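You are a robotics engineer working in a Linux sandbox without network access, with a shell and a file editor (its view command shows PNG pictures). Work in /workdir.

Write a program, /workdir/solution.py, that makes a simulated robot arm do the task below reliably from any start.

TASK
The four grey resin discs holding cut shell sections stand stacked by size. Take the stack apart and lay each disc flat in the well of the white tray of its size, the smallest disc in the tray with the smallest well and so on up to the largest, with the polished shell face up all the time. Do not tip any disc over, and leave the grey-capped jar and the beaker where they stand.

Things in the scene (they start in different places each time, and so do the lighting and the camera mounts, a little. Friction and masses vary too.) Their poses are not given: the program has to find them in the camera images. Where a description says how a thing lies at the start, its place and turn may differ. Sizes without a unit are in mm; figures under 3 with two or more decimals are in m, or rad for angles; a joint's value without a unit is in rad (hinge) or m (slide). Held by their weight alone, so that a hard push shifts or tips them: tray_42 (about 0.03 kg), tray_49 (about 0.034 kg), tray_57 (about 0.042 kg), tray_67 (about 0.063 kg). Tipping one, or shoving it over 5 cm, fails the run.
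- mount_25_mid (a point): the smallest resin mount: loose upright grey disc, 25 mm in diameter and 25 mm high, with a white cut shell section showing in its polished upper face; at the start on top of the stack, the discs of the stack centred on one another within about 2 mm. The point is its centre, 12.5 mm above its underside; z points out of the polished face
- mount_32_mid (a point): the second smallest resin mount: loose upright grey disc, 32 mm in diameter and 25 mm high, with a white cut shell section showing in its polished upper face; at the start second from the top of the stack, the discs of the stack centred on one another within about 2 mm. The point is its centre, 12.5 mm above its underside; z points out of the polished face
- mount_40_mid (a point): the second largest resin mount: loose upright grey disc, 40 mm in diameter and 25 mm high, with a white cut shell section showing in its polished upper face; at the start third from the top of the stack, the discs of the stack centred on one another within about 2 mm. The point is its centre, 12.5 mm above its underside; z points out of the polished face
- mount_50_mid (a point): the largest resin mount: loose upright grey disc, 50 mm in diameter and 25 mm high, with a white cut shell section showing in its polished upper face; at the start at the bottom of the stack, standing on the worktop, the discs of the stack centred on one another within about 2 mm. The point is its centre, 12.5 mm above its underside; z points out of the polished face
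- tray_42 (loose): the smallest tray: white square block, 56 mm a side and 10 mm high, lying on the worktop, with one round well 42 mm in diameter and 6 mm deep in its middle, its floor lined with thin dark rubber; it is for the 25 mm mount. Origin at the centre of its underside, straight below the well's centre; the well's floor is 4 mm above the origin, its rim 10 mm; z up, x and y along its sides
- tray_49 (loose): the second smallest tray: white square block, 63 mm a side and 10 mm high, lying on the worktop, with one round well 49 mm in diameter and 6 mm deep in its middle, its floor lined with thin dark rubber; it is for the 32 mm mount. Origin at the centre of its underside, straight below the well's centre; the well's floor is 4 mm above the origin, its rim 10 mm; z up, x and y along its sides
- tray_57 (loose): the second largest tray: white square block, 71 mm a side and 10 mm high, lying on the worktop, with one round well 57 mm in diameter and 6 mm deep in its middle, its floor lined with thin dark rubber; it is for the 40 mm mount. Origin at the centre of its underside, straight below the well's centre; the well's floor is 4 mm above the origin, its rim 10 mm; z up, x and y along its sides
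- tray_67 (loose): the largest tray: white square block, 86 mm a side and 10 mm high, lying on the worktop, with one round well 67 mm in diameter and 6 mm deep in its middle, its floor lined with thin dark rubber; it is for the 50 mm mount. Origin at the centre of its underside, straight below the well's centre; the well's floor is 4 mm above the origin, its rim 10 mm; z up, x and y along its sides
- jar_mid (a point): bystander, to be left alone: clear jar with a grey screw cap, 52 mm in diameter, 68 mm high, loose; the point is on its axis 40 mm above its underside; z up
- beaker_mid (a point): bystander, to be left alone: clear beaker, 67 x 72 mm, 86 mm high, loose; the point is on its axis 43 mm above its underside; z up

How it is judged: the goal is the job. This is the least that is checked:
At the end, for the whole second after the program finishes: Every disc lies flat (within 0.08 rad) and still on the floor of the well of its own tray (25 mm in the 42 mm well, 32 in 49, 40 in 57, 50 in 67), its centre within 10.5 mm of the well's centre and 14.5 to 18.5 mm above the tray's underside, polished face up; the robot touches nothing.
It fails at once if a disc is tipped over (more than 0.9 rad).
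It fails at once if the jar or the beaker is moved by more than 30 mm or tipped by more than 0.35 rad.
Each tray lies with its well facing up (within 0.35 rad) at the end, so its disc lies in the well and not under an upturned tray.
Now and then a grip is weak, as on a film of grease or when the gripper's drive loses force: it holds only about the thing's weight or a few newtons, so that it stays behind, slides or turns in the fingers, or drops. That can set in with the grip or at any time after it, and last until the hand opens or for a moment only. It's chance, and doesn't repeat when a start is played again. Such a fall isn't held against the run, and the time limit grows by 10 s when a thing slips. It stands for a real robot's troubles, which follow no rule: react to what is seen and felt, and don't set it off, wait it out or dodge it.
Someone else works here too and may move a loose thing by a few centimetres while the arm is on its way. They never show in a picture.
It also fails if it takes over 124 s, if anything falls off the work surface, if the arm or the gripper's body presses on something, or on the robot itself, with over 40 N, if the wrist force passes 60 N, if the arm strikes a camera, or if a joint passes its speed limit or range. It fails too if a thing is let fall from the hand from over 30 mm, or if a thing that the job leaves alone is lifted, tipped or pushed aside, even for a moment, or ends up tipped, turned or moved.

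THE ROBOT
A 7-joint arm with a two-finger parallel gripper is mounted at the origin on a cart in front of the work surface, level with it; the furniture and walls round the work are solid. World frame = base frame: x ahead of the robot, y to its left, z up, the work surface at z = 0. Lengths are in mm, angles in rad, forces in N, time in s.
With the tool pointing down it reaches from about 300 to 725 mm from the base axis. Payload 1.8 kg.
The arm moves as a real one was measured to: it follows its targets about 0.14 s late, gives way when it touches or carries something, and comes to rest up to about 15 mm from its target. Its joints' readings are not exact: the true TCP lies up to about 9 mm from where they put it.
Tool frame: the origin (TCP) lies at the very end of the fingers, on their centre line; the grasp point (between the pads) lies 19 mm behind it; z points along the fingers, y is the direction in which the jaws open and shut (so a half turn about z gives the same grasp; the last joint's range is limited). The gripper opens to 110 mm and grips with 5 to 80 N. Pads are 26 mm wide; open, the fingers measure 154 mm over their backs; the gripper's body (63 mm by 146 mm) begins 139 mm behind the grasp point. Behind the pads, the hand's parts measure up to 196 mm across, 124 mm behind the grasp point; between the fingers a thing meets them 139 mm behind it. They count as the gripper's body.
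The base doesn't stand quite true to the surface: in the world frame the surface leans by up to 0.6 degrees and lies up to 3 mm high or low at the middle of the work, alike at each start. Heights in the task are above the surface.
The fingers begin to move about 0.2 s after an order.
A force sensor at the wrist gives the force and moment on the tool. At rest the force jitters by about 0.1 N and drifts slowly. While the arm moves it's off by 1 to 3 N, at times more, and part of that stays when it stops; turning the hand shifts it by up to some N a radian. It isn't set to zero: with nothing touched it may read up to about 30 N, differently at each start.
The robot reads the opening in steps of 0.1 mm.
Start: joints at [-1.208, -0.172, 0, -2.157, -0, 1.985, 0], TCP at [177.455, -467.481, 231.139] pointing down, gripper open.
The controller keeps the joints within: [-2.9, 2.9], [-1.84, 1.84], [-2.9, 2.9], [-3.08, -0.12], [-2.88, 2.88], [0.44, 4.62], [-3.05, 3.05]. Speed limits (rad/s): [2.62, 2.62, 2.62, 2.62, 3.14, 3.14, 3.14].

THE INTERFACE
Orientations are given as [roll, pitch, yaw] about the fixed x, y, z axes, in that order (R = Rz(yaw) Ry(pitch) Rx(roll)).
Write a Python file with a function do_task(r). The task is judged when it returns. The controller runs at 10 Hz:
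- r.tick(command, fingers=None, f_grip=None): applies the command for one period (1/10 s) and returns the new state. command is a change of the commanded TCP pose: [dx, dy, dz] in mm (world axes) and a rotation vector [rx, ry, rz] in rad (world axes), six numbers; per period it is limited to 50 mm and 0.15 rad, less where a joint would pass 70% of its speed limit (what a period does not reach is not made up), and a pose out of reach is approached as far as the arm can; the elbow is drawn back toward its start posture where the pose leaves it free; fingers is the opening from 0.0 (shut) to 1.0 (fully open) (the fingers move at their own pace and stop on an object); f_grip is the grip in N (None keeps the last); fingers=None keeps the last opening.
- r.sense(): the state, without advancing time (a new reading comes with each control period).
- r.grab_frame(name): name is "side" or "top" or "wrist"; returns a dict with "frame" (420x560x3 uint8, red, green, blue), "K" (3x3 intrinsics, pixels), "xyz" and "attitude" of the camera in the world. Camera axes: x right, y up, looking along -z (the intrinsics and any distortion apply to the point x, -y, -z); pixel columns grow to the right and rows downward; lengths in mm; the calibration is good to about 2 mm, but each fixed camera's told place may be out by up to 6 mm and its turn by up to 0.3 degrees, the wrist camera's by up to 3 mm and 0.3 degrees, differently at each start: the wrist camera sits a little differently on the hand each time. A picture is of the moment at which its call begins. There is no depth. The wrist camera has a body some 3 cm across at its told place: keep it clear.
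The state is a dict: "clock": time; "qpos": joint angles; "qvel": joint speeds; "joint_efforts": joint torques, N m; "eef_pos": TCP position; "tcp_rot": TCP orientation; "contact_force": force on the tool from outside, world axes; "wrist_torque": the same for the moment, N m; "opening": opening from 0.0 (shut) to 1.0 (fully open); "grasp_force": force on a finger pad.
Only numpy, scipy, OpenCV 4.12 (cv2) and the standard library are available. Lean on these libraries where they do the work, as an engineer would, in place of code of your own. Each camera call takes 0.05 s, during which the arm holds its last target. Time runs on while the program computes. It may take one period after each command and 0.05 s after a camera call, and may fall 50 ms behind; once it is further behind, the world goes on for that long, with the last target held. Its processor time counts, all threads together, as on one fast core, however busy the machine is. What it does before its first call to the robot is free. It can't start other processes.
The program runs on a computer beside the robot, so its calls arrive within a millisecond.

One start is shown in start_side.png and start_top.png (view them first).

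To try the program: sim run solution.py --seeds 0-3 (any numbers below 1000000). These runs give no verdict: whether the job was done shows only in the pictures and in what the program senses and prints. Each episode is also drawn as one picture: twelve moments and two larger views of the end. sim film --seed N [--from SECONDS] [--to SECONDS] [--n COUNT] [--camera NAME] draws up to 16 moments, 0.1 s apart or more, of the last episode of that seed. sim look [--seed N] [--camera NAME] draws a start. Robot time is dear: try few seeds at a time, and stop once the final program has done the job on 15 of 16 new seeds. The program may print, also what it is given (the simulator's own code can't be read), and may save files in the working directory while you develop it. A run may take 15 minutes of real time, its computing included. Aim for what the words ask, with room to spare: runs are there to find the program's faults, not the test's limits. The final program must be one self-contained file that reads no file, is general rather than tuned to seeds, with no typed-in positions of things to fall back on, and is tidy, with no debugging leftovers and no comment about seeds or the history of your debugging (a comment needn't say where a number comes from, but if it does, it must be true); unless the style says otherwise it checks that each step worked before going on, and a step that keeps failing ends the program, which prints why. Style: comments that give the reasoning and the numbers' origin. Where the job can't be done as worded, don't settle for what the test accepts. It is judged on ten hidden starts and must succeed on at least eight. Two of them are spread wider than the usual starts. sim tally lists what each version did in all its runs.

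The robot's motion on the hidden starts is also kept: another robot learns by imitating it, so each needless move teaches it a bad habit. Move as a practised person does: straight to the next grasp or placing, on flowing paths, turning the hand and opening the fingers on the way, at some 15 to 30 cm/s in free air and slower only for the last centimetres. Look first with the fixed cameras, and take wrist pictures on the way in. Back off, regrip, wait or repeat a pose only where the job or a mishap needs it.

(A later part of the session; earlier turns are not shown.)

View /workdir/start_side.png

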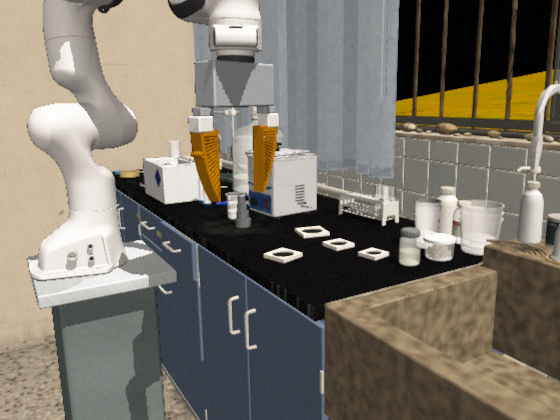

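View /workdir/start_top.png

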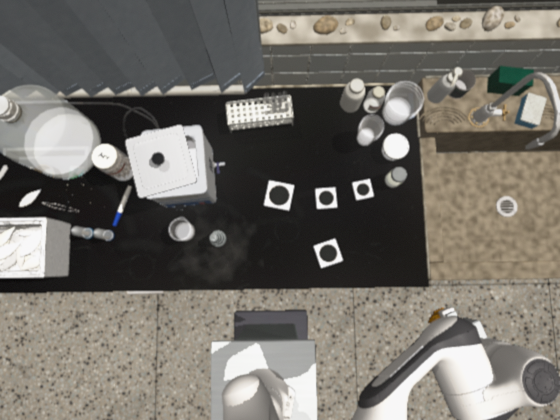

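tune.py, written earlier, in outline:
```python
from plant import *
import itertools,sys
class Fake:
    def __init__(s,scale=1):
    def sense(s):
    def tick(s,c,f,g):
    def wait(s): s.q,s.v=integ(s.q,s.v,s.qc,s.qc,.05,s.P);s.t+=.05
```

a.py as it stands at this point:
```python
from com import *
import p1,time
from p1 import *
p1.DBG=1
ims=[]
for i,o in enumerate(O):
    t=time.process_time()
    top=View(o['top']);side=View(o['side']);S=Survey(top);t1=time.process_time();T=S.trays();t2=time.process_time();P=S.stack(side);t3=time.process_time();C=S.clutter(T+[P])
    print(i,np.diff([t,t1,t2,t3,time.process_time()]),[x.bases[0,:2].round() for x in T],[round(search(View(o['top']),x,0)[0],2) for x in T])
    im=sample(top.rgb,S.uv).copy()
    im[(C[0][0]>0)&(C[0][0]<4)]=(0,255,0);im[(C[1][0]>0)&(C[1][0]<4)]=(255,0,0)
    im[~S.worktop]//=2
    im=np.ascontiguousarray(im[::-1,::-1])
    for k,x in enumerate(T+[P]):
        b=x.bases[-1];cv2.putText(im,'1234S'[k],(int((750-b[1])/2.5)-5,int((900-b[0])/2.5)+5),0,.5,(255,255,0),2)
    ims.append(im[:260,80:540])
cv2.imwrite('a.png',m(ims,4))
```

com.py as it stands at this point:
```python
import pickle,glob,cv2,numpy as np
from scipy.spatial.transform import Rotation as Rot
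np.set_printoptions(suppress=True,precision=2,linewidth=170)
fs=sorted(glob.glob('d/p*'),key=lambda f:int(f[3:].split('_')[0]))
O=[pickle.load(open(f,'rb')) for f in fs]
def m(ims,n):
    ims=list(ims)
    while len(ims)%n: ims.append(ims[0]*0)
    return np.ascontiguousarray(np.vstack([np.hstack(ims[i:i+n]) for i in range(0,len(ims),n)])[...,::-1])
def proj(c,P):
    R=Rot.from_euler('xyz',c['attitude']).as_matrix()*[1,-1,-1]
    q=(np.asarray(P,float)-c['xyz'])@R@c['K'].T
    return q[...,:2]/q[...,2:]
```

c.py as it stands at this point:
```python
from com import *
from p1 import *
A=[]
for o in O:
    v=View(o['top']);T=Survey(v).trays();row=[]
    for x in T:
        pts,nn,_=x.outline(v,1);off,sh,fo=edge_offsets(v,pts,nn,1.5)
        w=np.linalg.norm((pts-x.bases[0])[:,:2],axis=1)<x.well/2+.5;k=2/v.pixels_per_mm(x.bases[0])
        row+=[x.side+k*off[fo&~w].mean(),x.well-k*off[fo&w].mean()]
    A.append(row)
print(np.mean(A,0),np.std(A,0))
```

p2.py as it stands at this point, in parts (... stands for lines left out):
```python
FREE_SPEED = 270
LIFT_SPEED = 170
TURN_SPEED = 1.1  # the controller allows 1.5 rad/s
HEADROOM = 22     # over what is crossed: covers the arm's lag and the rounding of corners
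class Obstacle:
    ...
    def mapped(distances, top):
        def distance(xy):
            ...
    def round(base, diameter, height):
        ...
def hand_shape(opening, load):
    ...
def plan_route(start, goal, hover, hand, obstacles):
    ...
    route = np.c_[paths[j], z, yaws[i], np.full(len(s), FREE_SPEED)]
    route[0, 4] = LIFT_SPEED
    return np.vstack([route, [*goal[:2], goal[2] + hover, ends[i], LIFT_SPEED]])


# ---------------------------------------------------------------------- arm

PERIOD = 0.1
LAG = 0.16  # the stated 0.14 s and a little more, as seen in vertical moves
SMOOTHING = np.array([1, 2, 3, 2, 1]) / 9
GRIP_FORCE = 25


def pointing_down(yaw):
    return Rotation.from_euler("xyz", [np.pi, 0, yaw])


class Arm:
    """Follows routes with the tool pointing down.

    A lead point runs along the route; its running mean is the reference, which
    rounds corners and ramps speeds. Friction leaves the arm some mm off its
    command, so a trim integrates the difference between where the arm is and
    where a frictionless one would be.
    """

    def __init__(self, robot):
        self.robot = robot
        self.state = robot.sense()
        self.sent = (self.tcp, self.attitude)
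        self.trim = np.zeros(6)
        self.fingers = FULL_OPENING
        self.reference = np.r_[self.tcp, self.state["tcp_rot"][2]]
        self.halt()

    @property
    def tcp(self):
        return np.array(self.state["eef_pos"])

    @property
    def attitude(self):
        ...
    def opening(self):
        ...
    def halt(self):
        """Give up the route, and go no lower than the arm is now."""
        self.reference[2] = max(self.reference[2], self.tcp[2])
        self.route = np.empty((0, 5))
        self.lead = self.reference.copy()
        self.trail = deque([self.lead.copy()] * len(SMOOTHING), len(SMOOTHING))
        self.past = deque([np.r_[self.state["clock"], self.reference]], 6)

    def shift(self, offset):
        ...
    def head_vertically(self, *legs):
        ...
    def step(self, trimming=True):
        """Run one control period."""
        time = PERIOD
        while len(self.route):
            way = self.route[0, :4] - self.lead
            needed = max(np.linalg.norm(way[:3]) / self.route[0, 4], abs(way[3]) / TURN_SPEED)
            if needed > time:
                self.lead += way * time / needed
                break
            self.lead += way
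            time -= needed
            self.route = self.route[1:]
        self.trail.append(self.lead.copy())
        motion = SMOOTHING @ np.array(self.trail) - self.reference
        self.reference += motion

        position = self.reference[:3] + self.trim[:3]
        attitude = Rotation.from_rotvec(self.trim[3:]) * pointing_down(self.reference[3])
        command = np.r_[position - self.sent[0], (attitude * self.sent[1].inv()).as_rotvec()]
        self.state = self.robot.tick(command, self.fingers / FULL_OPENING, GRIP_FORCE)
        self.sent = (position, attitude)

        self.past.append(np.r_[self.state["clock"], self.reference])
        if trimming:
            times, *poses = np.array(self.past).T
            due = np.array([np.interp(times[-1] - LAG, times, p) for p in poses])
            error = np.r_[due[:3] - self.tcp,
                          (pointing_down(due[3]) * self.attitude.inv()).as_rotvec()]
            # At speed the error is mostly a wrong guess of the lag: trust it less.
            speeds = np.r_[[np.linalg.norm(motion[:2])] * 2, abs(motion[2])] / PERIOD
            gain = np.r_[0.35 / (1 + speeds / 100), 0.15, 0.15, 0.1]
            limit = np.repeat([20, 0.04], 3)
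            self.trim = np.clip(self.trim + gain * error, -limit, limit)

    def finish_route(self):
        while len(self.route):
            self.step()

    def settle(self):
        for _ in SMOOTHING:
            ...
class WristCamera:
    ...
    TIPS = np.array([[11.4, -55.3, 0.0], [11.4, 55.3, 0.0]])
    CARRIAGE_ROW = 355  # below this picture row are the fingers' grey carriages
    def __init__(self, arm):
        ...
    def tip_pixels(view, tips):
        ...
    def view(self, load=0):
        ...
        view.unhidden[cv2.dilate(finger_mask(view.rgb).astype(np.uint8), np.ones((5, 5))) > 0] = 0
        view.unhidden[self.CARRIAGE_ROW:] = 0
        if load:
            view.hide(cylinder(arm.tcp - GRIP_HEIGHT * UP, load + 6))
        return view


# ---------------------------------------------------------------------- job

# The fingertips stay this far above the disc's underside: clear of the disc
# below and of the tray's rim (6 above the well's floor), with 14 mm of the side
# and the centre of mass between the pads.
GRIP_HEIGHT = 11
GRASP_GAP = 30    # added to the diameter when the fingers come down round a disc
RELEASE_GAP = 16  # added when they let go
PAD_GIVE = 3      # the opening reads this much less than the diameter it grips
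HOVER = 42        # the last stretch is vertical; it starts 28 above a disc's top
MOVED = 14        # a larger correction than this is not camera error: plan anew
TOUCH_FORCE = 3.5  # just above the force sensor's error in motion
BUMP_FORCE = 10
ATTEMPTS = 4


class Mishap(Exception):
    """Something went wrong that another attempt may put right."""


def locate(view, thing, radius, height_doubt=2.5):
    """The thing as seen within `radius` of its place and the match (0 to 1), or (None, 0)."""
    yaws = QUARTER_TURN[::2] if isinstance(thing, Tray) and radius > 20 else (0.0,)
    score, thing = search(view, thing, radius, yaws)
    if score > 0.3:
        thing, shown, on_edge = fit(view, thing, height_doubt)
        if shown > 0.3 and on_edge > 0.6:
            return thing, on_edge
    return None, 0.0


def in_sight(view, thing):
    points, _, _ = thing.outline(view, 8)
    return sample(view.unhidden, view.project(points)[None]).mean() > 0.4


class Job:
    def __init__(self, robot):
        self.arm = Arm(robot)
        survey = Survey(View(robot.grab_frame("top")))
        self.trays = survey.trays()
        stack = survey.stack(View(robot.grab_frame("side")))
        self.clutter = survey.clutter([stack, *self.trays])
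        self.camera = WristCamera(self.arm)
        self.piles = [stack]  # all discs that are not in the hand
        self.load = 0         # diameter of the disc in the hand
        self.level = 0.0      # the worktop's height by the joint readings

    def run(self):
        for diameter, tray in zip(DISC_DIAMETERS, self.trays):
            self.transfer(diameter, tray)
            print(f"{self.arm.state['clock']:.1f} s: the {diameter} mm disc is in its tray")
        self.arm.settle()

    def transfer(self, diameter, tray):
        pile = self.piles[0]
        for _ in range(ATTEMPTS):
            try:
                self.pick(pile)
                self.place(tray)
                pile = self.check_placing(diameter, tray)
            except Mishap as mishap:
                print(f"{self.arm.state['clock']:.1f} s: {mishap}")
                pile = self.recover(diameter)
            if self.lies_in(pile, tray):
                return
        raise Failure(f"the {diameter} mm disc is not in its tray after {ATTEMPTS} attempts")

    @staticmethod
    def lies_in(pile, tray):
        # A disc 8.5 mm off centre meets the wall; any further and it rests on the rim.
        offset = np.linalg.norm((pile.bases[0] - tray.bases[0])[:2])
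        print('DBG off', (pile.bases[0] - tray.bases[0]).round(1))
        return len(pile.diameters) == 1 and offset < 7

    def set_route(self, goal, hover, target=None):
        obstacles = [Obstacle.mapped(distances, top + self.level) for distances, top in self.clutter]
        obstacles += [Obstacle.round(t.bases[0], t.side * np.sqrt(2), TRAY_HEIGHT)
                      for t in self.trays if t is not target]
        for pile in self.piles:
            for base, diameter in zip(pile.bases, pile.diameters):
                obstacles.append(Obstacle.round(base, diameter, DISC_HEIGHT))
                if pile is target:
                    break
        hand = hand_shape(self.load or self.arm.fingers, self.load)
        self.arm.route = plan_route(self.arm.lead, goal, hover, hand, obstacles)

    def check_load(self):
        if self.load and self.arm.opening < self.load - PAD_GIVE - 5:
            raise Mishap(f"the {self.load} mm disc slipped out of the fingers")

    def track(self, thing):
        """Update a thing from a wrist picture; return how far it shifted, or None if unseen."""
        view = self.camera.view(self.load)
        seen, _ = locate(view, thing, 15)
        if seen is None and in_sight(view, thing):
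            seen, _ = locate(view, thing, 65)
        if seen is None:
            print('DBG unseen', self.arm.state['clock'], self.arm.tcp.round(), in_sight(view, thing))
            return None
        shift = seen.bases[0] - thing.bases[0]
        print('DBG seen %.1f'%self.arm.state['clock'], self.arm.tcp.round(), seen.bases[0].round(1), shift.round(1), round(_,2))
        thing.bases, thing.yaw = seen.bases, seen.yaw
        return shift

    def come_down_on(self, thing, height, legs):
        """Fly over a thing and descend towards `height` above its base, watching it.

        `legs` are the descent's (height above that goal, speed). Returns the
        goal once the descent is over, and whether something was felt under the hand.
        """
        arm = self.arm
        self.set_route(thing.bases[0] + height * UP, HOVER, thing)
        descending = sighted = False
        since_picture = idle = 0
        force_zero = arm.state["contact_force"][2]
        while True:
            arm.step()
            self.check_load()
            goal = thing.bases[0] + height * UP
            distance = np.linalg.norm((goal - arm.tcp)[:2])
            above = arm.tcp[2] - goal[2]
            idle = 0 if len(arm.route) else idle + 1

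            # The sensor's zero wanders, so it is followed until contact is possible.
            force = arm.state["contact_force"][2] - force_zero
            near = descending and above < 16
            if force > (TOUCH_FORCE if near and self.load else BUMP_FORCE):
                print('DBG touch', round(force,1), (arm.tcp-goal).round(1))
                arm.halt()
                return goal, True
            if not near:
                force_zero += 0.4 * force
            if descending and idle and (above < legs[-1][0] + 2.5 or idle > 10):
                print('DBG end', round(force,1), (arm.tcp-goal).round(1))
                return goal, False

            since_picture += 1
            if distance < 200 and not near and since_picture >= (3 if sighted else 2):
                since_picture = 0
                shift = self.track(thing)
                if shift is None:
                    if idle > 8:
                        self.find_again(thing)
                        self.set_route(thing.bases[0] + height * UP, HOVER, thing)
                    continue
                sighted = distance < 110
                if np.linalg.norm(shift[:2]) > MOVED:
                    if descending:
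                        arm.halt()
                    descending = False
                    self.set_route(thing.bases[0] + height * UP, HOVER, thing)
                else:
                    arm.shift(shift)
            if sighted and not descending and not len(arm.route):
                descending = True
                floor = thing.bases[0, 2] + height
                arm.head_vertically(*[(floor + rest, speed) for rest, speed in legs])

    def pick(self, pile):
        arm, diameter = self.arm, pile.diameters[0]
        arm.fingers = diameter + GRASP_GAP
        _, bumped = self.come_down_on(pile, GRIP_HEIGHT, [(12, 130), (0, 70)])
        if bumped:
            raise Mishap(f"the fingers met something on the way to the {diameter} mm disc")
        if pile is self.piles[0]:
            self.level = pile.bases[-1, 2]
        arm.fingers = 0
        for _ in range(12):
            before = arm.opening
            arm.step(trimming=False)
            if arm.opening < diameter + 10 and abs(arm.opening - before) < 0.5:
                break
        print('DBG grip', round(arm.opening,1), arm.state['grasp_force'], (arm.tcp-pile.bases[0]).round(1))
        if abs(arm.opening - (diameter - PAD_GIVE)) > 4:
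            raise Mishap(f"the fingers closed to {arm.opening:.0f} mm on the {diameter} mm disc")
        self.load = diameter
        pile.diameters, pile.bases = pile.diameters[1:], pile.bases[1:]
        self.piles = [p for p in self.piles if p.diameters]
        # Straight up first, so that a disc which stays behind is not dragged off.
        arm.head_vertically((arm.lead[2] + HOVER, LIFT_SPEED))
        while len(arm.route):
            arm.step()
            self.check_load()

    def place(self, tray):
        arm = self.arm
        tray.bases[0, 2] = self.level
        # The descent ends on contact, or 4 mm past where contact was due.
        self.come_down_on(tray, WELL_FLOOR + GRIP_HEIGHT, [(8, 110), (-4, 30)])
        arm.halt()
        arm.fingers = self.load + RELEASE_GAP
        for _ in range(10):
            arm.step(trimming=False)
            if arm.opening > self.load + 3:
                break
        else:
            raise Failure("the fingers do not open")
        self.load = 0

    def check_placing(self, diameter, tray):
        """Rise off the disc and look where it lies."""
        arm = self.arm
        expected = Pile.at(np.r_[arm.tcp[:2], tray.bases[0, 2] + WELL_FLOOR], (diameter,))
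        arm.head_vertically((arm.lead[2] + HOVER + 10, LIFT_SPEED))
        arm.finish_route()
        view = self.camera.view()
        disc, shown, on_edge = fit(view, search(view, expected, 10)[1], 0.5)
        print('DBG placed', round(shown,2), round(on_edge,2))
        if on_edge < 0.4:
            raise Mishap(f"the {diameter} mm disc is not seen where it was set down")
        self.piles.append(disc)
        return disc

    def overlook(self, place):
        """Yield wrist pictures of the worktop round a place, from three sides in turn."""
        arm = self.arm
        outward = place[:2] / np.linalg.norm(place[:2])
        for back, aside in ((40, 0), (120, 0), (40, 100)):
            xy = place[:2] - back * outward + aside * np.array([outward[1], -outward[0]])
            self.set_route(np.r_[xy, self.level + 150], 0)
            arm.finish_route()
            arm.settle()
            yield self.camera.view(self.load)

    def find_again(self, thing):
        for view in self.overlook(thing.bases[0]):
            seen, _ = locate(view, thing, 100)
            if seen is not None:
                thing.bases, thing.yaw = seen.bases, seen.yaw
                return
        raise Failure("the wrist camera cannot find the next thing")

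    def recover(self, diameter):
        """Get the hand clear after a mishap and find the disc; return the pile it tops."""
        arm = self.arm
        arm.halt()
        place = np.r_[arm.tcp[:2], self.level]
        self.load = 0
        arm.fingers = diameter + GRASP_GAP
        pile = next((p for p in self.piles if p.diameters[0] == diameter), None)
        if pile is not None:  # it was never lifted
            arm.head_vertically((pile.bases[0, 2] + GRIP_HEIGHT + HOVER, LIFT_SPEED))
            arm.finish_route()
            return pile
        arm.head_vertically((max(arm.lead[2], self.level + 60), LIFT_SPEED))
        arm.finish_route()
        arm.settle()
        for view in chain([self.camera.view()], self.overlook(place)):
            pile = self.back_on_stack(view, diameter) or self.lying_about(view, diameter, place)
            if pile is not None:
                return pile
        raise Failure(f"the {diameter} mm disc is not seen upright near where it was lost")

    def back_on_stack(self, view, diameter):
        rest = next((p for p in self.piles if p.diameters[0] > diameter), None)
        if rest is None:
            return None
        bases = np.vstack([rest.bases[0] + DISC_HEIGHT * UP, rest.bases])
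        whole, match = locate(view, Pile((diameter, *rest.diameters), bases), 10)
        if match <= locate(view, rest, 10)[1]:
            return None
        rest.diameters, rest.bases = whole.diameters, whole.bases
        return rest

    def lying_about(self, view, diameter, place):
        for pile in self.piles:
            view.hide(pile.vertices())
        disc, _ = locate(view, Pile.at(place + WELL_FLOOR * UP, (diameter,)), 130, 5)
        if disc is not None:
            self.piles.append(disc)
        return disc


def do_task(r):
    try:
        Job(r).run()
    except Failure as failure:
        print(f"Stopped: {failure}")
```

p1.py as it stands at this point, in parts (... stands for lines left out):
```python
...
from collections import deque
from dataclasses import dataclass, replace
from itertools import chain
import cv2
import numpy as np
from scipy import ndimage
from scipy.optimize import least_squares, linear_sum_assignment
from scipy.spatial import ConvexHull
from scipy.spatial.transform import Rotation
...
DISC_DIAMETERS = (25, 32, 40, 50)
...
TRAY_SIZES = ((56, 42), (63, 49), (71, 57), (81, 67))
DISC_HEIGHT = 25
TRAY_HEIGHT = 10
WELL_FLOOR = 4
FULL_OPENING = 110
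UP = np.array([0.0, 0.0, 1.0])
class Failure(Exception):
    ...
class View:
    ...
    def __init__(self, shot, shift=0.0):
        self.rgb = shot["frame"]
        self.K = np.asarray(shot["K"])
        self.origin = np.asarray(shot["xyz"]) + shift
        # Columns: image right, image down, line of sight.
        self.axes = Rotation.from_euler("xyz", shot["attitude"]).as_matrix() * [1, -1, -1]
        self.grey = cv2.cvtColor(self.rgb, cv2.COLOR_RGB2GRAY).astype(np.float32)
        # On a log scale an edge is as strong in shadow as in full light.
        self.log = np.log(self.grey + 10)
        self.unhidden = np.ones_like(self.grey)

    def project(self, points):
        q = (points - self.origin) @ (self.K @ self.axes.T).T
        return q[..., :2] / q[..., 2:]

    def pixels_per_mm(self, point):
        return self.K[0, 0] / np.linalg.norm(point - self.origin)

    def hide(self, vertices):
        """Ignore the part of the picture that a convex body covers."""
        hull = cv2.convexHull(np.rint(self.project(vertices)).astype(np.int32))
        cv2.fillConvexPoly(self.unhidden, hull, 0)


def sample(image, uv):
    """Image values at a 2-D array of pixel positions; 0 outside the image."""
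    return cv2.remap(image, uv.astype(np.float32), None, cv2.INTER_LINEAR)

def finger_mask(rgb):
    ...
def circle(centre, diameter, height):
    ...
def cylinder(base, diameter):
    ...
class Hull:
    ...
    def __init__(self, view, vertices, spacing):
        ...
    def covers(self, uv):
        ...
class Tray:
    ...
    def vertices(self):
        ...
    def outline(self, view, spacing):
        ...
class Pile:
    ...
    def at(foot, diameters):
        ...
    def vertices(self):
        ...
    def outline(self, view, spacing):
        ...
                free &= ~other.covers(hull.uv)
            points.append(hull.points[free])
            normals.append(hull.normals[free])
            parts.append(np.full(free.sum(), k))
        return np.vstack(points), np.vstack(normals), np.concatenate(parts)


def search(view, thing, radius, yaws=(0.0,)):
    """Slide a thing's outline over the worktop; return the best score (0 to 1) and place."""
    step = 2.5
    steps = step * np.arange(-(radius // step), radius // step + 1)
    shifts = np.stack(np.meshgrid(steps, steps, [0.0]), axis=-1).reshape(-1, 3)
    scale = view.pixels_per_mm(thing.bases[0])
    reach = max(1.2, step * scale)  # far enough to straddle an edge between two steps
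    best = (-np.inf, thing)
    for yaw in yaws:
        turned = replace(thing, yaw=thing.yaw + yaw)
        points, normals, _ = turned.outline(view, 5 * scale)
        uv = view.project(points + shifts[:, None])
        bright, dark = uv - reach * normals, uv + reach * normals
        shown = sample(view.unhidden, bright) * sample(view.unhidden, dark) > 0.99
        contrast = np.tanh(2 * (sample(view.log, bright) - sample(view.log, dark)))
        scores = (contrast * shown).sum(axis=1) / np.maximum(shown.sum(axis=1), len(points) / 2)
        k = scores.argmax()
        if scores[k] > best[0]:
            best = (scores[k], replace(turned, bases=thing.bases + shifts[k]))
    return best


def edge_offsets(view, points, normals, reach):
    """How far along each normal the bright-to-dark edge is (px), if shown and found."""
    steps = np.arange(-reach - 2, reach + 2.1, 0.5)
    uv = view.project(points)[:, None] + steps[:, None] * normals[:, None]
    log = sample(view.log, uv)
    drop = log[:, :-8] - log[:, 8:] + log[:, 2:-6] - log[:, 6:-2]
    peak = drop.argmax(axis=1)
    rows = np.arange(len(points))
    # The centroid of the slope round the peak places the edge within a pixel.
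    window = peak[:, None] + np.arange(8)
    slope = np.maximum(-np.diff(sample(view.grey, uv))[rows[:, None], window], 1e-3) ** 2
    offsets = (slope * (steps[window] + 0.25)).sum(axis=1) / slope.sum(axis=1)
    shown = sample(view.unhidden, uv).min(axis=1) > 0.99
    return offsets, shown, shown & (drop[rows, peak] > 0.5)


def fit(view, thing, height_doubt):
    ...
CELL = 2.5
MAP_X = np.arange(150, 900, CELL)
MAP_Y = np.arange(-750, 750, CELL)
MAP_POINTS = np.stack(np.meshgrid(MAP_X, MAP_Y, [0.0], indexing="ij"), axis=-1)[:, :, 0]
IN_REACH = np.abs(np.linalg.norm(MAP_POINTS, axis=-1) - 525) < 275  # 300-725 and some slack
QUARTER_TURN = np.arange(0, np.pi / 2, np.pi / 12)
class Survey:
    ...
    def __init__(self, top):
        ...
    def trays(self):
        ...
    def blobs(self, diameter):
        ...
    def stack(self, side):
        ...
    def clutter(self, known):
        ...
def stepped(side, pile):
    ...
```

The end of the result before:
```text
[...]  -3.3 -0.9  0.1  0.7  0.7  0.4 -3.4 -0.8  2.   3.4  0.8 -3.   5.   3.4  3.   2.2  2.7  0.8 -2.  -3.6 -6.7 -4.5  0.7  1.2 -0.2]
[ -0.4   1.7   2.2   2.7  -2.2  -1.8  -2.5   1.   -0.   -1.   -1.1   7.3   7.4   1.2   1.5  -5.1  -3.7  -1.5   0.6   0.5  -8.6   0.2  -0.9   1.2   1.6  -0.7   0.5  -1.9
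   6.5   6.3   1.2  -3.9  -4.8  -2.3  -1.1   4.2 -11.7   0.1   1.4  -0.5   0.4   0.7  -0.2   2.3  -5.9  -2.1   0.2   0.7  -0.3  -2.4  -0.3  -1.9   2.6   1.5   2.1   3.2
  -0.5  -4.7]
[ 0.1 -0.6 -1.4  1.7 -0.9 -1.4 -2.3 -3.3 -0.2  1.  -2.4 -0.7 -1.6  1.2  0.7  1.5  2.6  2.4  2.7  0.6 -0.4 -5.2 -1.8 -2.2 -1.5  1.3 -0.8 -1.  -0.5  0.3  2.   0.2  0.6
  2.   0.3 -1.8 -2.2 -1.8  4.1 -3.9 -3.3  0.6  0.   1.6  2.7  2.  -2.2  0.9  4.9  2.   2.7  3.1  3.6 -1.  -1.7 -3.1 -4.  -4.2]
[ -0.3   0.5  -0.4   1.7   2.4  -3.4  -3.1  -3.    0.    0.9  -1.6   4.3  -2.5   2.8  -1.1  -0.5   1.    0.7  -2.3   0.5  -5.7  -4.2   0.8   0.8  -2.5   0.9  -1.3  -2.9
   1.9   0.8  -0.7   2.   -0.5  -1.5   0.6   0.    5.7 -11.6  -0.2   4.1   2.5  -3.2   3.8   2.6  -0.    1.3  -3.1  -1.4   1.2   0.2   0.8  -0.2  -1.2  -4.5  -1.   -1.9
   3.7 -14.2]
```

```bash
cd /workdir; python3 - <<'E'
s=open('p2.py').read()
a=s.index("PERIOD = 0.1");b=s.index("    def finish_route")
new='''PERIOD = 0.1
# Logged moves show the arm later along its reach and upwards than in swinging round.
LAGS = np.array([0.19, 0.13, 0.2])  # outward, sideways, up
SMOOTHING = np.array([1, 2, 3, 3, 2, 1]) / 12
GRIP_FORCE = 25
KP,KI,KV=0.5,0.35,100


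class Arm:
    """Follows routes with the tool pointing down.

    A lead point runs along the route; its running mean is the reference, which
    rounds corners and ramps speeds. Friction leaves the arm some mm off its
    command, so a PI trim acts on the difference between where the arm is and
    where a frictionless one would be.
    """

    def __init__(self, robot):
        self.robot = robot
        self.state = robot.sense()
        self.reference = np.r_[self.tcp, self.state["tcp_rot"][2]]
        self.sent = self.reference.copy()
        self.integral = np.zeros(3)
        self.trim = np.zeros(3)
        self.fingers = FULL_OPENING
        self.halt()

''' + s[s.index("    @property\n    def tcp"):s.index("        position = self.reference[:3] + self.trim[:3]")] + '''        pose = self.reference + np.r_[self.trim, 0]
        dx, dy, dz, turn = pose - self.sent
        self.state = self.robot.tick([dx, dy, dz, 0, 0, turn], self.fingers / FULL_OPENING, GRIP_FORCE)
        self.sent = pose
        self.past.append(np.r_[self.state["clock"], self.reference[:3]])
        if trimming:
            self.update_trim(motion[:3] / PERIOD)

    def update_trim(self, velocity):
        axes = Rotation.from_euler("z", np.arctan2(self.tcp[1], self.tcp[0])).as_matrix()
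        past = np.array(self.past)
        due = [np.interp(past[-1, 0] - lag, past[:, 0], path)
               for lag, path in zip(LAGS, (past[:, 1:] @ axes).T)]
        error = axes @ due - self.tcp
        # At speed the error is mostly a wrong guess of the lag: trust it less.
        error /= 1 + np.r_[[np.linalg.norm(velocity[:2])] * 2, abs(velocity[2])] / KV
        self.integral = np.clip(self.integral + KI * error, -20, 20)
        self.trim = self.integral + KP * error

'''
s=s[:a]+new+s[b:]
s=s.replace('deque([np.r_[self.state["clock"], self.reference]], 6)','deque([np.r_[self.state["clock"], self.reference[:3]]], 6)')
open('p2.py','w').write(s)
E
cat > tn.py <<'E'
from tune import *
for kp,ki,kv in [(0,.35,100),(.5,.35,100),(1,.35,100),(.5,.2,100),(.8,.25,100),(.5,.3,40),(1,.3,40),(1.3,.4,40),(.6,.25,300)]:
    G.update(KP=kp,KI=ki,KV=kv);print(kp,ki,kv,trial([(12,110),(0,50)],N=24))
E
python3 tn.py
```

```text
0 0.35 100 (array([3.13, 3.06, 2.77, 2.64, 3.34]), array([12.47,  8.8 ,  6.84,  8.88, 12.45]), 2.86)
0.5 0.35 100 (array([2.47, 2.36, 1.67, 1.69, 2.4 ]), array([12.39,  8.13,  4.98,  7.1 , 10.39]), 2.84)
1 0.35 100 (array([2.36, 2.2 , 1.68, 1.55, 2.11]), array([13.7 , 13.7 ,  4.14,  4.72,  6.82]), 2.86)
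0.5 0.2 100 (array([2.17, 2.16, 1.68, 1.49, 1.48]), array([7.03, 7.03, 4.19, 4.56, 5.72]), 2.87)
0.8 0.25 100 (array([2.24, 2.  , 1.51, 1.65, 1.62]), array([12.51,  8.16,  3.73,  4.13,  6.86]), 2.83)
0.5 0.3 40 (array([2.2 , 2.14, 1.59, 1.29, 1.95]), array([7.21, 7.21, 5.21, 4.39, 6.04]), 2.87)
1 0.3 40 (array([2.27, 1.89, 1.49, 1.47, 1.5 ]), array([10.41,  6.68,  4.93,  3.31,  5.08]), 2.85)
1.3 0.4 40 (array([2.62, 2.2 , 2.22, 2.82, 2.6 ]), array([12.98,  8.54,  8.54, 10.33, 16.51]), 2.85)
0.6 0.25 300 (array([2.28, 2.18, 1.68, 1.69, 1.85]), array([12.08,  7.62,  3.54,  5.8 , 10.06]), 2.84)
```

```bash
cd /workdir; python3 - <<'E'
s=open('p1.py').read()
def rep(a,b):
    global s
    assert s.count(a)==1,(s.count(a),a);s=s.replace(a,b)
rep("""        self.unhidden = np.ones_like(self.grey)
""","""        self.unhidden = np.ones_like(self.grey)
        self.polarity = np.ones_like(self.grey)  # -1 where the background is white
""")
rep('''    def hide(self, vertices):
        """Ignore the part of the picture that a convex body covers."""
        hull = cv2.convexHull(np.rint(self.project(vertices)).astype(np.int32))
        cv2.fillConvexPoly(self.unhidden, hull, 0)
''','''    def paint(self, image, vertices, value):
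        hull = cv2.convexHull(np.rint(self.project(vertices)).astype(np.int32))
        cv2.fillConvexPoly(image, hull, value)

    def hide(self, vertices):
        """Ignore the part of the picture that a convex body covers."""
        self.paint(self.unhidden, vertices, 0)

    def expect_white(self, trays):
        """In front of a tray's rim a disc is the darker side of its outline."""
        for tray in trays:
            self.paint(self.polarity, tray.vertices(), -1)
            self.paint(self.polarity, circle(tray.bases[0], tray.well - 2, WELL_FLOOR + 3), 1)
''')
rep("""        contrast = np.tanh(2 * (sample(view.log, bright) - sample(view.log, dark)))
""","""        contrast = np.tanh(2 * (sample(view.log, bright) - sample(view.log, dark)))
        contrast *= sample(view.polarity, dark)
""")
rep("""    log = sample(view.log, uv)
""","""    polarity = np.sign(sample(view.polarity, uv[:, -4:-3]))
    log = sample(view.log, uv) * polarity
    # Capping the rise from the outside in keeps the outline from being outshone
    # by the lit steps just within it.
    log = np.minimum(log, log[:, -1:] + 0.8)
""")
rep("-np.diff(sample(view.grey, uv))[rows[:, None], window]","-np.diff(sample(view.grey, uv) * polarity)[rows[:, None], window]")
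rep("""    slope = np.maximum(-np.diff(sample(view.grey, uv) * polarity)[rows[:, None], window], 1e-3) ** 2
""","""    slope = -np.diff(sample(view.grey, uv) * polarity)[rows[:, None], window]
    slope = np.maximum(slope, 1e-3) ** 2
""")
open('p1.py','w').write(s)
E
python3 a.py | awk '{print $1,$NF}' | tr '\n' ' '
cat > c.py <<'E'
from com import *
G={'__name__':'__main__'};exec(open('p1.py').read()+open('p2.py').read(),G);globals().update(G)
def vw(c):
    v=View(c);v.unhidden[cv2.dilate(finger_mask(v.rgb).astype('u1'),np.ones((5,5)))>0]=0;v.unhidden[355:]=0;return v
for n,ts in ((1355,[7.4,14.6,22,27.9]),(1356,[8.4,14.8,23.6,32.7])):
    log,fr=pickle.load(open('L/%s.pkl'%n,'rb'));S=Survey(View(fr[0][1]));T=S.trays();P=S.stack(View(fr[1][1]))
    at=lambda t:min(fr,key=lambda f:abs(f[0]['clock']-t))
    for k,t in enumerate(ts):
        tr,_=locate(vw(at(t-1.6)[1]),T[k],20,20)
        s,c,_=at(t);v=vw(c);v.expect_white([tr])
        sc,d=search(v,Pile.at(tr.bases[0]+4*UP,(DISC_DIAMETERS[k],)),15);d,a,b=fit(v,d,.5);print(n,t,round(sc,2),(d.bases-tr.bases)[0],round(a,2),round(b,2))
    for s,c,_ in fr[3:]:
        if s['clock']<3.5 or n==1356 and 10<s['clock']<11:
            x,b=locate(vw(c),P if s['clock']<4 else Pile(P.diameters[1:],P.bases[1:]),15,10)
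            if x:print(s['clock'],x.bases[0],b)
E
python3 c.py
```

```text
0 np.float64(0.98)] 1 np.float64(0.98)] 2 np.float64(0.98)] 3 np.float64(0.98)] 4 np.float64(0.98)] 5 np.float64(0.97)] 6 np.float64(0.97)] 7 np.float64(0.98)] 8 np.float64(0.98)] 9 np.float64(0.97)] 10 np.float64(0.97)] 11 np.float64(0.98)] 12 np.float64(0.98)] 13 np.float64(0.97)] 14 np.float64(0.97)] 15 np.float64(0.97)] 1355 7.4 0.87 [-1.66 -0.65  3.76] 1.0 0.86
1355 14.6 0.81 [-1.17 -1.41  3.6 ] 1.0 1.0
1355 22 0.89 [-1.25 -1.66  3.5 ] 1.0 0.97
1355 27.9 0.83 [2.78 1.07 3.45] 1.0 0.96
2.0833 [554.89 -42.91  77.67] 1.0
2.3333 [554.18 -43.62  78.19] 0.9902912621359223
2.5833 [553.73 -44.33  78.94] 0.9885057471264368
2.9333 [553.57 -45.04  80.27] 1.0
1356 8.4 0.71 [ 0.87 -7.8   4.  ] 0.74 0.62
1356 14.8 0.75 [-2.71 -0.36  3.69] 1.0 0.95
1356 23.6 0.62 [ 3.86 -0.04  3.48] 1.0 0.8
1356 32.7 0.78 [ 0.5  -1.28  1.85] 1.0 0.97
2.5917 [512.32 146.83  75.24] 0.8870967741935484
2.8417 [511.35 145.92  75.8 ] 0.9795918367346939
3.0917 [510.7  144.96  76.78] 0.9529411764705882
3.4417 [509.64 144.6   75.37] 0.9743589743589743
10.2417 [511.88 148.3   50.41] 1.0
10.5917 [509.56 145.63  51.1 ] 0.9552238805970149
10.9417 [509.26 145.37  51.22] 0.9753086419753086
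```

```bash
cd /workdir; python3 - <<'E'
s=open('p1.py').read()
def rep(a,b):
    global s
    assert s.count(a)==1,(s.count(a),a);s=s.replace(a,b)
rep('''def search(view, thing, radius, yaws=(0.0,)):
    """Slide a thing's outline over the worktop; return the best score (0 to 1) and place."""
''','''def search(view, thing, radius, yaws=(0.0,), avoid=()):
    """Slide a thing's outline over the worktop; return the best score (0 to 1) and place.

    Places taken by the obstacles in `avoid` are passed over.
    """
''')
rep('''    scale = view.pixels_per_mm(thing.bases[0])
    reach = max''','''    vacant = np.ones(len(shifts))
    for obstacle in avoid:
        vacant *= obstacle.distance((thing.bases[-1] + shifts)[:, :2]) > 5
    scale = view.pixels_per_mm(thing.bases[0])
    reach = max''')
rep("        k = scores.argmax()\n","        scores *= vacant\n        k = scores.argmax()\n")
open('p1.py','w').write(s)
s=open('p2.py').read()
rep("KP,KI,KV=0.5,0.35,100\n","")
rep("/ KV","/ 60");rep("KI * error","0.22 * error");rep("KP * error","0.6 * error")
s=s[:s.index("# ---------------------------------------------------------------------- job")]
s+='''# ---------------------------------------------------------------------- job

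# The fingertips stay this far above the disc's underside: clear of the disc
# below and of the tray's rim (6 above the well's floor), with 14 mm of the side
# and the centre of mass between the pads.
GRIP_HEIGHT = 11
GRASP_GAP = 30    # added to the diameter when the fingers come down round a disc
RELEASE_GAP = 16  # added when they let go
PAD_GIVE = 3      # the opening reads this much less than the diameter it grips
HOVER = 45        # the last stretch is vertical; it starts 31 above a disc's top
CLOSE = 20        # contact is possible from here: a disc can slide 14 down the pads
MOVED = 15        # a larger correction than this is not camera error: plan anew
ATTEMPTS = 4

# The legs of a descent: the height above the goal to make for and the speed,
# then the height and the sideways error under which the next step may begin.
GRASP_LEGS = ((16, 120, 40, 9),      # 2 above the disc's top; the fingers have 15 to spare
              (0, 70, 2.5, 2.5))
PLACE_LEGS = ((10, 110, 24, 4),      # 4 above the rim; the well has 8.5 to spare
              (-5, 30, -3, np.inf))  # normally cut short by contact


class Mishap(Exception):
    """Something went wrong that another attempt may put right."""


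def in_sight(view, thing):
    points, _, _ = thing.outline(view, 8)
    return sample(view.unhidden, view.project(points)[None]).mean() > 0.5


class Job:
    def __init__(self, robot):
        self.arm = Arm(robot)
        survey = Survey(View(robot.grab_frame("top")))
        self.trays = survey.trays()
        stack = survey.stack(View(robot.grab_frame("side")))
        self.clutter = [Obstacle.mapped(*item) for item in survey.clutter([stack, *self.trays])]
        self.camera = WristCamera(self.arm)
        self.piles = [stack]  # all discs that are not in the hand
        self.load = 0         # diameter of the disc in the hand
        self.level = 0.0      # the worktop's height by the joint readings

    def run(self):
        for diameter, tray in zip(DISC_DIAMETERS, self.trays):
            self.transfer(diameter, tray)
        self.arm.settle()

    def report(self, text):
        print(f"{self.arm.state['clock']:.1f} s: {text}")

    def transfer(self, diameter, tray):
        pile = self.piles[0]
        for _ in range(ATTEMPTS):
            try:
                hold = self.pick(pile)
                self.place(tray, hold)
                pile = self.check_placing(diameter, tray)
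            except Mishap as mishap:
                self.report(mishap)
                pile = self.recover(diameter)
            # A disc 8.5 off centre meets the wall; any further and it rests on the rim.
            offset = np.linalg.norm((pile.bases[0] - tray.bases[0])[:2])
            if offset < 7:
                self.report(f"the {diameter} mm disc lies in its well, {offset:.1f} mm off centre")
                return
        raise Failure(f"the {diameter} mm disc is not in its tray after {ATTEMPTS} attempts")

    # Looking

    def look(self, for_discs):
        view = self.camera.view(self.load)
        if for_discs:
            view.expect_white(self.trays)
        return view

    def locate(self, view, thing, radius, height_doubt=2.5):
        """The thing as seen within `radius` of its place and how well it matches, or (None, 0)."""
        wide = radius > MOVED
        yaws = QUARTER_TURN[::2] if wide and isinstance(thing, Tray) else (0.0,)
        score, found = search(view, thing, radius, yaws, self.clutter if wide else ())
        if score > 0.3:
            found, shown, on_edge = fit(view, found, height_doubt)
            # Something of another size fits only at a wrong height.
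            height_error = abs(found.bases[0, 2] - thing.bases[0, 2])
            if shown > 0.35 and on_edge > (0.7 if wide else 0.6) and height_error < 14:
                return found, on_edge
        return None, 0.0

    def track(self, thing):
        """Update a thing from a wrist picture.

        Returns how far that shifted it (None if it was not seen) and whether its
        place was in sight.
        """
        view = self.look(isinstance(thing, Pile))
        expected = in_sight(view, thing)
        seen, match = self.locate(view, thing, MOVED)
        if match < 0.8 and expected:
            seen, match = max((seen, match), self.locate(view, thing, 65), key=lambda r: r[1])
        if seen is None:
            if expected: print('DBG unseen', self.arm.state['clock'], self.arm.tcp.round())
            return None, expected
        shift = seen.bases[0] - thing.bases[0]
        if match<.85 or abs(shift).max()>4: print('DBG seen %.1f'%self.arm.state['clock'], self.arm.tcp.round(), seen.bases[0].round(1), shift.round(1), round(match,2))
        thing.bases, thing.yaw = seen.bases, seen.yaw
        return shift, True

    def overlook(self, place, for_discs):
        """Yield wrist pictures of the worktop round a place, from three spots in turn."""
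        arm = self.arm
        outward = place[:2] / np.linalg.norm(place[:2])
        for back, aside in ((40, 0), (120, 0), (40, 100)):
            xy = place[:2] - back * outward + aside * np.array([outward[1], -outward[0]])
            self.set_route(np.r_[xy, self.level + 150], 0)
            arm.finish_route()
            arm.settle()
            yield self.look(for_discs)

    def find_again(self, thing):
        for view in self.overlook(thing.bases[0], isinstance(thing, Pile)):
            seen, _ = self.locate(view, thing, 100)
            if seen is not None:
                thing.bases, thing.yaw = seen.bases, seen.yaw
                return
        raise Failure(f"the wrist camera cannot find the {type(thing).__name__.lower()}")

    # Moving

    def set_route(self, goal, hover, target=None):
        obstacles = [replace(item, top=item.top + self.level) for item in self.clutter]
        obstacles += [Obstacle.round(t.bases[0], t.side * np.sqrt(2), TRAY_HEIGHT)
                      for t in self.trays if t is not target]
        for pile in self.piles:
            count = 1 if pile is target else len(pile.diameters)
            obstacles += [Obstacle.round(base, diameter, DISC_HEIGHT)
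                          for base, diameter in zip(pile.bases[:count], pile.diameters)]
        hand = hand_shape(self.load or self.arm.fingers, self.load)
        self.arm.route = plan_route(self.arm.lead, goal, hover, hand, obstacles)

    def step(self):
        """One period of motion, minding the disc in the hand."""
        self.arm.step()
        if self.load and self.arm.opening < self.load - PAD_GIVE - 5:
            raise Mishap(f"the {self.load} mm disc slipped out of the fingers")

    def rise(self):
        """Straight up, until the arm is well enough under way to bend into the next route."""
        arm = self.arm
        start = arm.tcp[2]
        arm.head_vertically((start + HOVER + 5, LIFT_SPEED))
        for _ in range(10):
            self.step()
            if not len(arm.route) and arm.tcp[2] > start + 3:
                return

    def come_down_on(self, thing, offset, legs):
        """Bring the TCP down to `offset` (in the hand's heading) from a thing's base."""
        for _ in range(ATTEMPTS):
            outcome = self.try_approach(thing, offset, legs)
            if outcome == "arrived":
                return
            if outcome == "blocked":
                self.report("the hand met something on its way down")
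                self.rise()
            else:
                self.report("the target is not where it was")
                self.find_again(thing)
        raise Failure(f"the hand cannot get down to the {type(thing).__name__.lower()}")

    def try_approach(self, thing, offset, legs):
        """Fly over a thing and descend, watching it; return "arrived", "blocked" or "lost"."""
        arm = self.arm
        self.set_route(thing.bases[0] + offset, HOVER, thing)
        leg = -1  # the descent has not begun
        sighted = False
        since_picture = idle = 0
        force_zero = arm.state["contact_force"][2]
        while True:
            self.step()
            since_picture += 1
            idle = 0 if len(arm.route) else idle + 1
            goal = thing.bases[0] + Rotation.from_euler("z", arm.lead[3]).apply(offset)
            distance = np.linalg.norm((goal - arm.tcp)[:2])
            above = arm.tcp[2] - goal[2]
            close = leg >= 0 and above < CLOSE

            # In motion the force reads up to 3 N wrong, so a light touch is
            # believed only where the well's floor is due. The sensor's zero
            # wanders and is followed until contact becomes possible.
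            force = arm.state["contact_force"][2] - force_zero
            if force > (9 if not close else 2.5 if self.load and above < 4 else 6):
                print('DBG touch', round(force,1), (arm.tcp-goal).round(1))
                arm.halt()
                return "arrived" if self.load and close else "blocked"
            if not close:
                force_zero += 0.4 * force

            if distance < 200 and not close and since_picture >= (3 if sighted else 2):
                since_picture = 0
                shift, expected = self.track(thing)
                if shift is None and idle > 8 and not sighted:
                    return "lost"
                if shift is not None or expected:
                    sighted = shift is not None and distance < 110
                moved = shift is not None and np.linalg.norm(shift[:2]) > MOVED
                if moved or (leg >= 0 and not sighted):
                    if leg >= 0:
                        arm.halt()
                    leg = -1
                    self.set_route(thing.bases[0] + offset, HOVER, thing)
                elif shift is not None:
                    arm.shift(shift)
                    goal += shift

            if len(arm.route):
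                continue
            if leg < 0:
                ready = sighted
            else:
                ready = (above < legs[leg][2] and distance < legs[leg][3]) or idle > 10
            if ready:
                leg += 1
                if leg == len(legs):
                    print('DBG end', idle, round(force,1), (arm.tcp-goal).round(1))
                    return "arrived"
                arm.lead[:2] = goal[:2]
                arm.head_vertically((goal[2] + legs[leg][0], legs[leg][1]))

    # Steps of the job

    def pick(self, pile):
        """Take a pile's top disc; return the TCP's offset from its base, in the hand's heading."""
        arm, diameter = self.arm, pile.diameters[0]
        arm.fingers = diameter + GRASP_GAP
        self.come_down_on(pile, GRIP_HEIGHT * UP, GRASP_LEGS)
        if pile.diameters[-1] == DISC_DIAMETERS[-1] and len(pile.diameters) > 1:
            self.level = pile.bases[-1, 2]
        arm.fingers = 0
        for _ in range(12):
            arm.step(trimming=arm.opening > diameter + 10)
            if arm.opening < diameter + 2 and arm.state["grasp_force"] > 1:
                break
        print('DBG grip', round(arm.opening,1), round(arm.state['grasp_force'],1), (arm.tcp-pile.bases[0]).round(1))
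        if abs(arm.opening - (diameter - PAD_GIVE)) > 5:
            raise Mishap(f"the fingers closed to {arm.opening:.0f} mm on the {diameter} mm disc")
        # The jaws centre the disc between them, but not across their width.
        hold = Rotation.from_euler("z", -arm.lead[3]).apply(arm.tcp - pile.bases[0]) * [1, 0, 1]
        self.load = diameter
        pile.diameters, pile.bases = pile.diameters[1:], pile.bases[1:]
        self.piles = [p for p in self.piles if p.diameters]
        self.rise()
        return hold

    def place(self, tray, hold):
        arm = self.arm
        tray.bases[0, 2] = self.level
        self.come_down_on(tray, hold + WELL_FLOOR * UP, PLACE_LEGS)
        arm.halt()
        arm.fingers = self.load + RELEASE_GAP
        for _ in range(10):
            arm.step(trimming=False)
            if arm.opening > self.load + 3:
                self.load = 0
                return
        raise Failure("the fingers do not open")

    def check_placing(self, diameter, tray):
        """Rise off the disc and see where it lies."""
        expected = Pile.at(tray.bases[0] + WELL_FLOOR * UP, (diameter,))
        self.rise()
        disc, match = self.locate(self.look(for_discs=True), expected, MOVED, 0.5)
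        print('DBG placed', round(match,2))
        if disc is None:
            raise Mishap(f"the {diameter} mm disc is not seen where it was set down")
        self.piles.append(disc)
        return disc

    def recover(self, diameter):
        """Get the hand clear after a mishap and find the disc; return the pile it tops."""
        arm = self.arm
        arm.halt()
        place = np.r_[arm.tcp[:2], self.level]
        self.load = 0
        arm.fingers = diameter + GRASP_GAP
        pile = next((p for p in self.piles if p.diameters[0] == diameter), None)
        if pile is not None:  # it was never lifted
            self.rise()
            return pile
        arm.head_vertically((max(arm.lead[2], self.level + 60), LIFT_SPEED))
        arm.finish_route()
        arm.settle()  # time for the disc to come to rest, too
        for view in chain([self.look(for_discs=True)], self.overlook(place, for_discs=True)):
            pile = self.back_on_stack(view, diameter) or self.lying_about(view, diameter, place)
            if pile is not None:
                return pile
        raise Failure(f"the {diameter} mm disc is not seen upright near where it was lost")

    def back_on_stack(self, view, diameter):
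        rest = next((p for p in self.piles if p.diameters[0] > diameter), None)
        if rest is None:
            return None
        bases = np.vstack([rest.bases[0] + DISC_HEIGHT * UP, rest.bases])
        whole, match = self.locate(view, Pile((diameter, *rest.diameters), bases), 10)
        if match <= self.locate(view, rest, 10)[1]:
            return None
        rest.diameters, rest.bases = whole.diameters, whole.bases
        return rest

    def lying_about(self, view, diameter, place):
        for pile in self.piles:
            view.hide(pile.vertices())
        disc, _ = self.locate(view, Pile.at(place + WELL_FLOOR * UP, (diameter,)), 130, 5)
        if disc is not None:
            self.piles.append(disc)
        return disc


def do_task(r):
    try:
        Job(r).run()
    except Failure as failure:
        print(f"Stopped: {failure}")
'''
open('p2.py','w').write(s)
E
cat p1.py p2.py wrap.py > dev.py; sim run dev.py --seeds 1-4
```

```text
seed 1: ran (37.26 s, 0.21 s of it while the program computed)
  peaks (forces smoothed over 0.04 s; joint_speed as a share of its limit): {'wrist_N': 4.12, 'joint_speed': 0.37}
  printed:
    DBG seen 2.7 [409. -18. 160.] [511.3 142.2  75.3] [ 7.2 -5.6  0.3] 0.96
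    DBG end 7 0.6 [1.7 1.1 1.9]
    DBG grip 21.9 25.0 [ 1.2  0.9 11.4]
    DBG seen 6.7 [518. -79. 128.] [ 619.7 -243.7   10.8] [ 9.7 -4.7  9.5] 0.98
    DBG end 6 0.1 [ 0.7  0.1 -3.2]
    DBG placed 0.0
    10.0 s: the 25 mm disc is not seen where it was set down
    10.7 s: the 25 mm disc lies in its well, 1.5 mm off centre
    DBG end 7 -0.2 [ 1.  -0.2  1.7]
    DBG grip 29.0 25.0 [ 0.8  0.4 11.2]
    DBG seen 16.0 [504.  87.  95.] [551.  -25.2   6.7] [ 9.6 -4.9  5.2] 0.99
    DBG end 6 -0.4 [ 0.2  0.1 -3.4]
    DBG placed 0.87
    18.8 s: the 32 mm disc lies in its well, 1.3 mm off centre
    DBG end 7 0.1 [1.3 0.3 0.9]
    DBG grip 37.1 25.0 [ 1.2  0.4 11.2]
    DBG seen 23.5 [526.  10.  96.] [ 686.  -119.1    2.5] [11.6 -8.4  0.7] 0.98
    DBG seen 23.7 [544. -37.  90.] [ 684.6 -116.8    7.7] [-1.3  2.2  5.2] 0.96
    DBG end 6 0.2 [-0.7  1.3 -3.2]
    DBG placed 0.88
    26.5 s: the 40 mm disc lies in its well, 1.4 mm off centre
    DBG end 7 0.4 [-0.7 -0.2  1. ]
    DBG grip 47.0 25.0 [-0.3 -0.8 11.6]
    DBG seen 32.4 [ 461. -103.   86.] [ 503.7 -250.     6.2] [10.3 -7.1  4.4] 0.99
    DBG touch 2.6 [-0.2  0.3 -3.8]
    DBG placed 0.97
    35.3 s: the 50 mm disc lies in its well, 1.0 mm off centre
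    log L/1637.pkl
seed 2: ran (40.0 s, 0.15 s of it while the program computed)
  peaks (forces smoothed over 0.04 s; joint_speed as a share of its limit): {'wrist_N': 6.89, 'joint_speed': 0.43}; upsets: ['tray_42 was moved 19 mm at 1.7 s']
  printed:
    DBG end 6 0.3 [ 1.1 -0.   2.5]
    DBG grip 21.6 25.0 [ 0.6 -2.9 12. ]
    DBG seen 4.7 [ 593. -295.  126.] [ 509.  -410.1    5.4] [16.8 -9.9 -1.4] 1.0
    DBG touch 9.8 [ 0.2 -0.1 -1.2]
    DBG placed 0.0
    7.6 s: the 25 mm disc is not seen where it was set down
    9.5 s: the 25 mm disc lies in its well, 1.8 mm off centre
    DBG end 7 0.2 [ 1.1 -0.8  1.3]
    DBG grip 28.8 25.0 [ 1.4 -0.6 12. ]
    DBG touch 5.3 [ 0.4  0.7 -1.7]
    DBG placed 0.0
    17.4 s: the 32 mm disc is not seen where it was set down
    18.1 s: the 32 mm disc lies in its well, 1.0 mm off centre
    DBG end 6 -0.4 [-0.1  1.3  1.4]
    DBG grip 36.8 25.0 [-0.   0.7 11.4]
    22.6 s: the 40 mm disc slipped out of the fingers
    DBG end 7 -1.3 [ 0.6 -0.1  1.7]
    DBG grip 35.5 25.0 [ 0.5 -0.5 11.5]
    DBG touch 7.0 [-0.2  0.1 -2.6]
    DBG placed 0.88
    30.2 s: the 40 mm disc lies in its well, 0.3 mm off centre
    DBG end 6 0.1 [-0.9 -0.3  1.6]
    DBG grip 45.8 25.0 [-0.1  0.8 11.4]
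    DBG end 6 2.0 [ 0.1  0.2 -3.2]
    DBG placed 0.92
    38.0 s: the 50 mm disc lies in its well, 0.6 mm off centre
    log L/1639.pkl
seed 3: ran (33.17 s, 0.22 s of it while the program computed)
  peaks (forces smoothed over 0.04 s; joint_speed as a share of its limit): {'wrist_N': 6.25, 'joint_speed': 0.35}; upsets: ['tray_42 was moved 25 mm at 1.7 s']
  printed:
    DBG seen 1.1 [ 254. -396.  192.] [ 372.9 -255.5   75.8] [3.9 6.2 0.8] 1.0
    DBG end 7 -0.5 [0.3 1.1 2.3]
    DBG grip 21.7 25.0 [ 0.5  0.9 11.9]
    DBG seen 4.4 [ 381. -256.  128.] [ 561.3 -169.2    8.9] [-8.  25.8  6.2] 1.0
    DBG touch 4.4 [ 0.7 -1.8 -0.9]
    DBG placed 0.94
    7.8 s: the 25 mm disc lies in its well, 2.0 mm off centre
    DBG end 7 -0.6 [-1.   0.2  1.6]
    DBG grip 28.8 25.0 [-0.5 -0.  12.7]
    DBG seen 12.3 [ 491. -208.   99.] [ 678.2 -150.8    9.9] [4.4 5.6 7.1] 1.0
    DBG touch 2.9 [ 0.3 -1.1 -1. ]
    DBG placed 0.98
    15.4 s: the 32 mm disc lies in its well, 1.2 mm off centre
    DBG end 7 -0.2 [-0.9  0.8  1.3]
    DBG grip 36.8 25.0 [-1.   0.2 12.2]
    DBG seen 20.1 [ 455. -151.   84.] [593.1  -6.5   7.9] [5.2 5.3 5.3] 0.98
    DBG touch 3.0 [ 0.9 -1.1 -1.2]
    DBG placed 0.97
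    23.2 s: the 40 mm disc lies in its well, 1.3 mm off centre
    DBG end 7 -1.2 [-2.   1.3  1.5]
    DBG grip 46.9 25.0 [-1.5  1.  12.6]
    DBG seen 28.3 [434. -20.  64.] [488.4 166.2   5.2] [5.1 6.1 2.6] 1.0
    DBG touch 6.4 [0.6 0.1 1.7]
    DBG placed 0.98
    31.2 s: the 50 mm disc lies in its well, 1.3 mm off centre
    log L/1638.pkl
seed 4: ran (31.25 s, 0.15 s of it while the program computed)
  peaks (forces smoothed over 0.04 s; joint_speed as a share of its limit): {'wrist_N': 4.36, 'joint_speed': 0.41}
  printed:
    DBG seen 2.2 [ 449. -173.  164.] [591.3 -47.6  75.3] [11.7  3.7  0.3] 0.95
    DBG end 10 -0.2 [ 1.6 -1.3 -0.1]
    DBG grip 22.1 25.0 [ 1.7 -1.9  9.9]
    DBG seen 5.8 [576. -75. 126.] [ 453.4 -213.9    1. ] [11.4 -1.8 -0.8] 0.97
    DBG end 6 -0.4 [-1.1  0.6 -3.4]
    DBG placed 0.8
    8.9 s: the 25 mm disc lies in its well, 3.6 mm off centre
    DBG end 6 -0.2 [-0.5  1.3  1.3]
    DBG grip 29.0 25.0 [-0.3 -0.5 11.8]
    DBG seen 12.3 [595. -53.  83.] [585.2  57.6   4.4] [9.7 1.5 2.4] 0.99
    DBG end 6 0.2 [-0.1 -0.3 -3.4]
    DBG placed 0.75
    15.7 s: the 32 mm disc lies in its well, 0.8 mm off centre
    DBG end 7 -0.3 [-1.   1.3  2.5]
    DBG grip 37.0 25.0 [-0.4  1.  12.8]
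    DBG seen 19.8 [449. -42.  68.] [444.2 -43.    4. ] [11.2 -0.7  1.2] 0.99
    DBG end 6 -0.0 [-0.9  0.2 -3.5]
    DBG placed 0.88
    22.4 s: the 40 mm disc lies in its well, 0.4 mm off centre
    DBG end 6 -0.7 [-1.4 -0.4  0.6]
    DBG grip 47.1 25.0 [ 0.3 -0.5 11.6]
    DBG seen 26.1 [ 584. -132.   64.] [ 579.9 -310.     3.6] [13.2 -1.4  0.7] 1.0
    DBG end 6 1.4 [ 0.4  0.1 -3.2]
    DBG placed 0.84
    29.3 s: the 50 mm disc lies in its well, 1.2 mm off centre
    log L/1640.pkl
seed 1 drawn, picture: /workdir/pics/film_25_1.png
seed 2 drawn, picture: /workdir/pics/film_25_2.png
seed 3 drawn, picture: /workdir/pics/film_25_3.png
seed 4 drawn, picture: /workdir/pics/film_25_4.png
4 run
```

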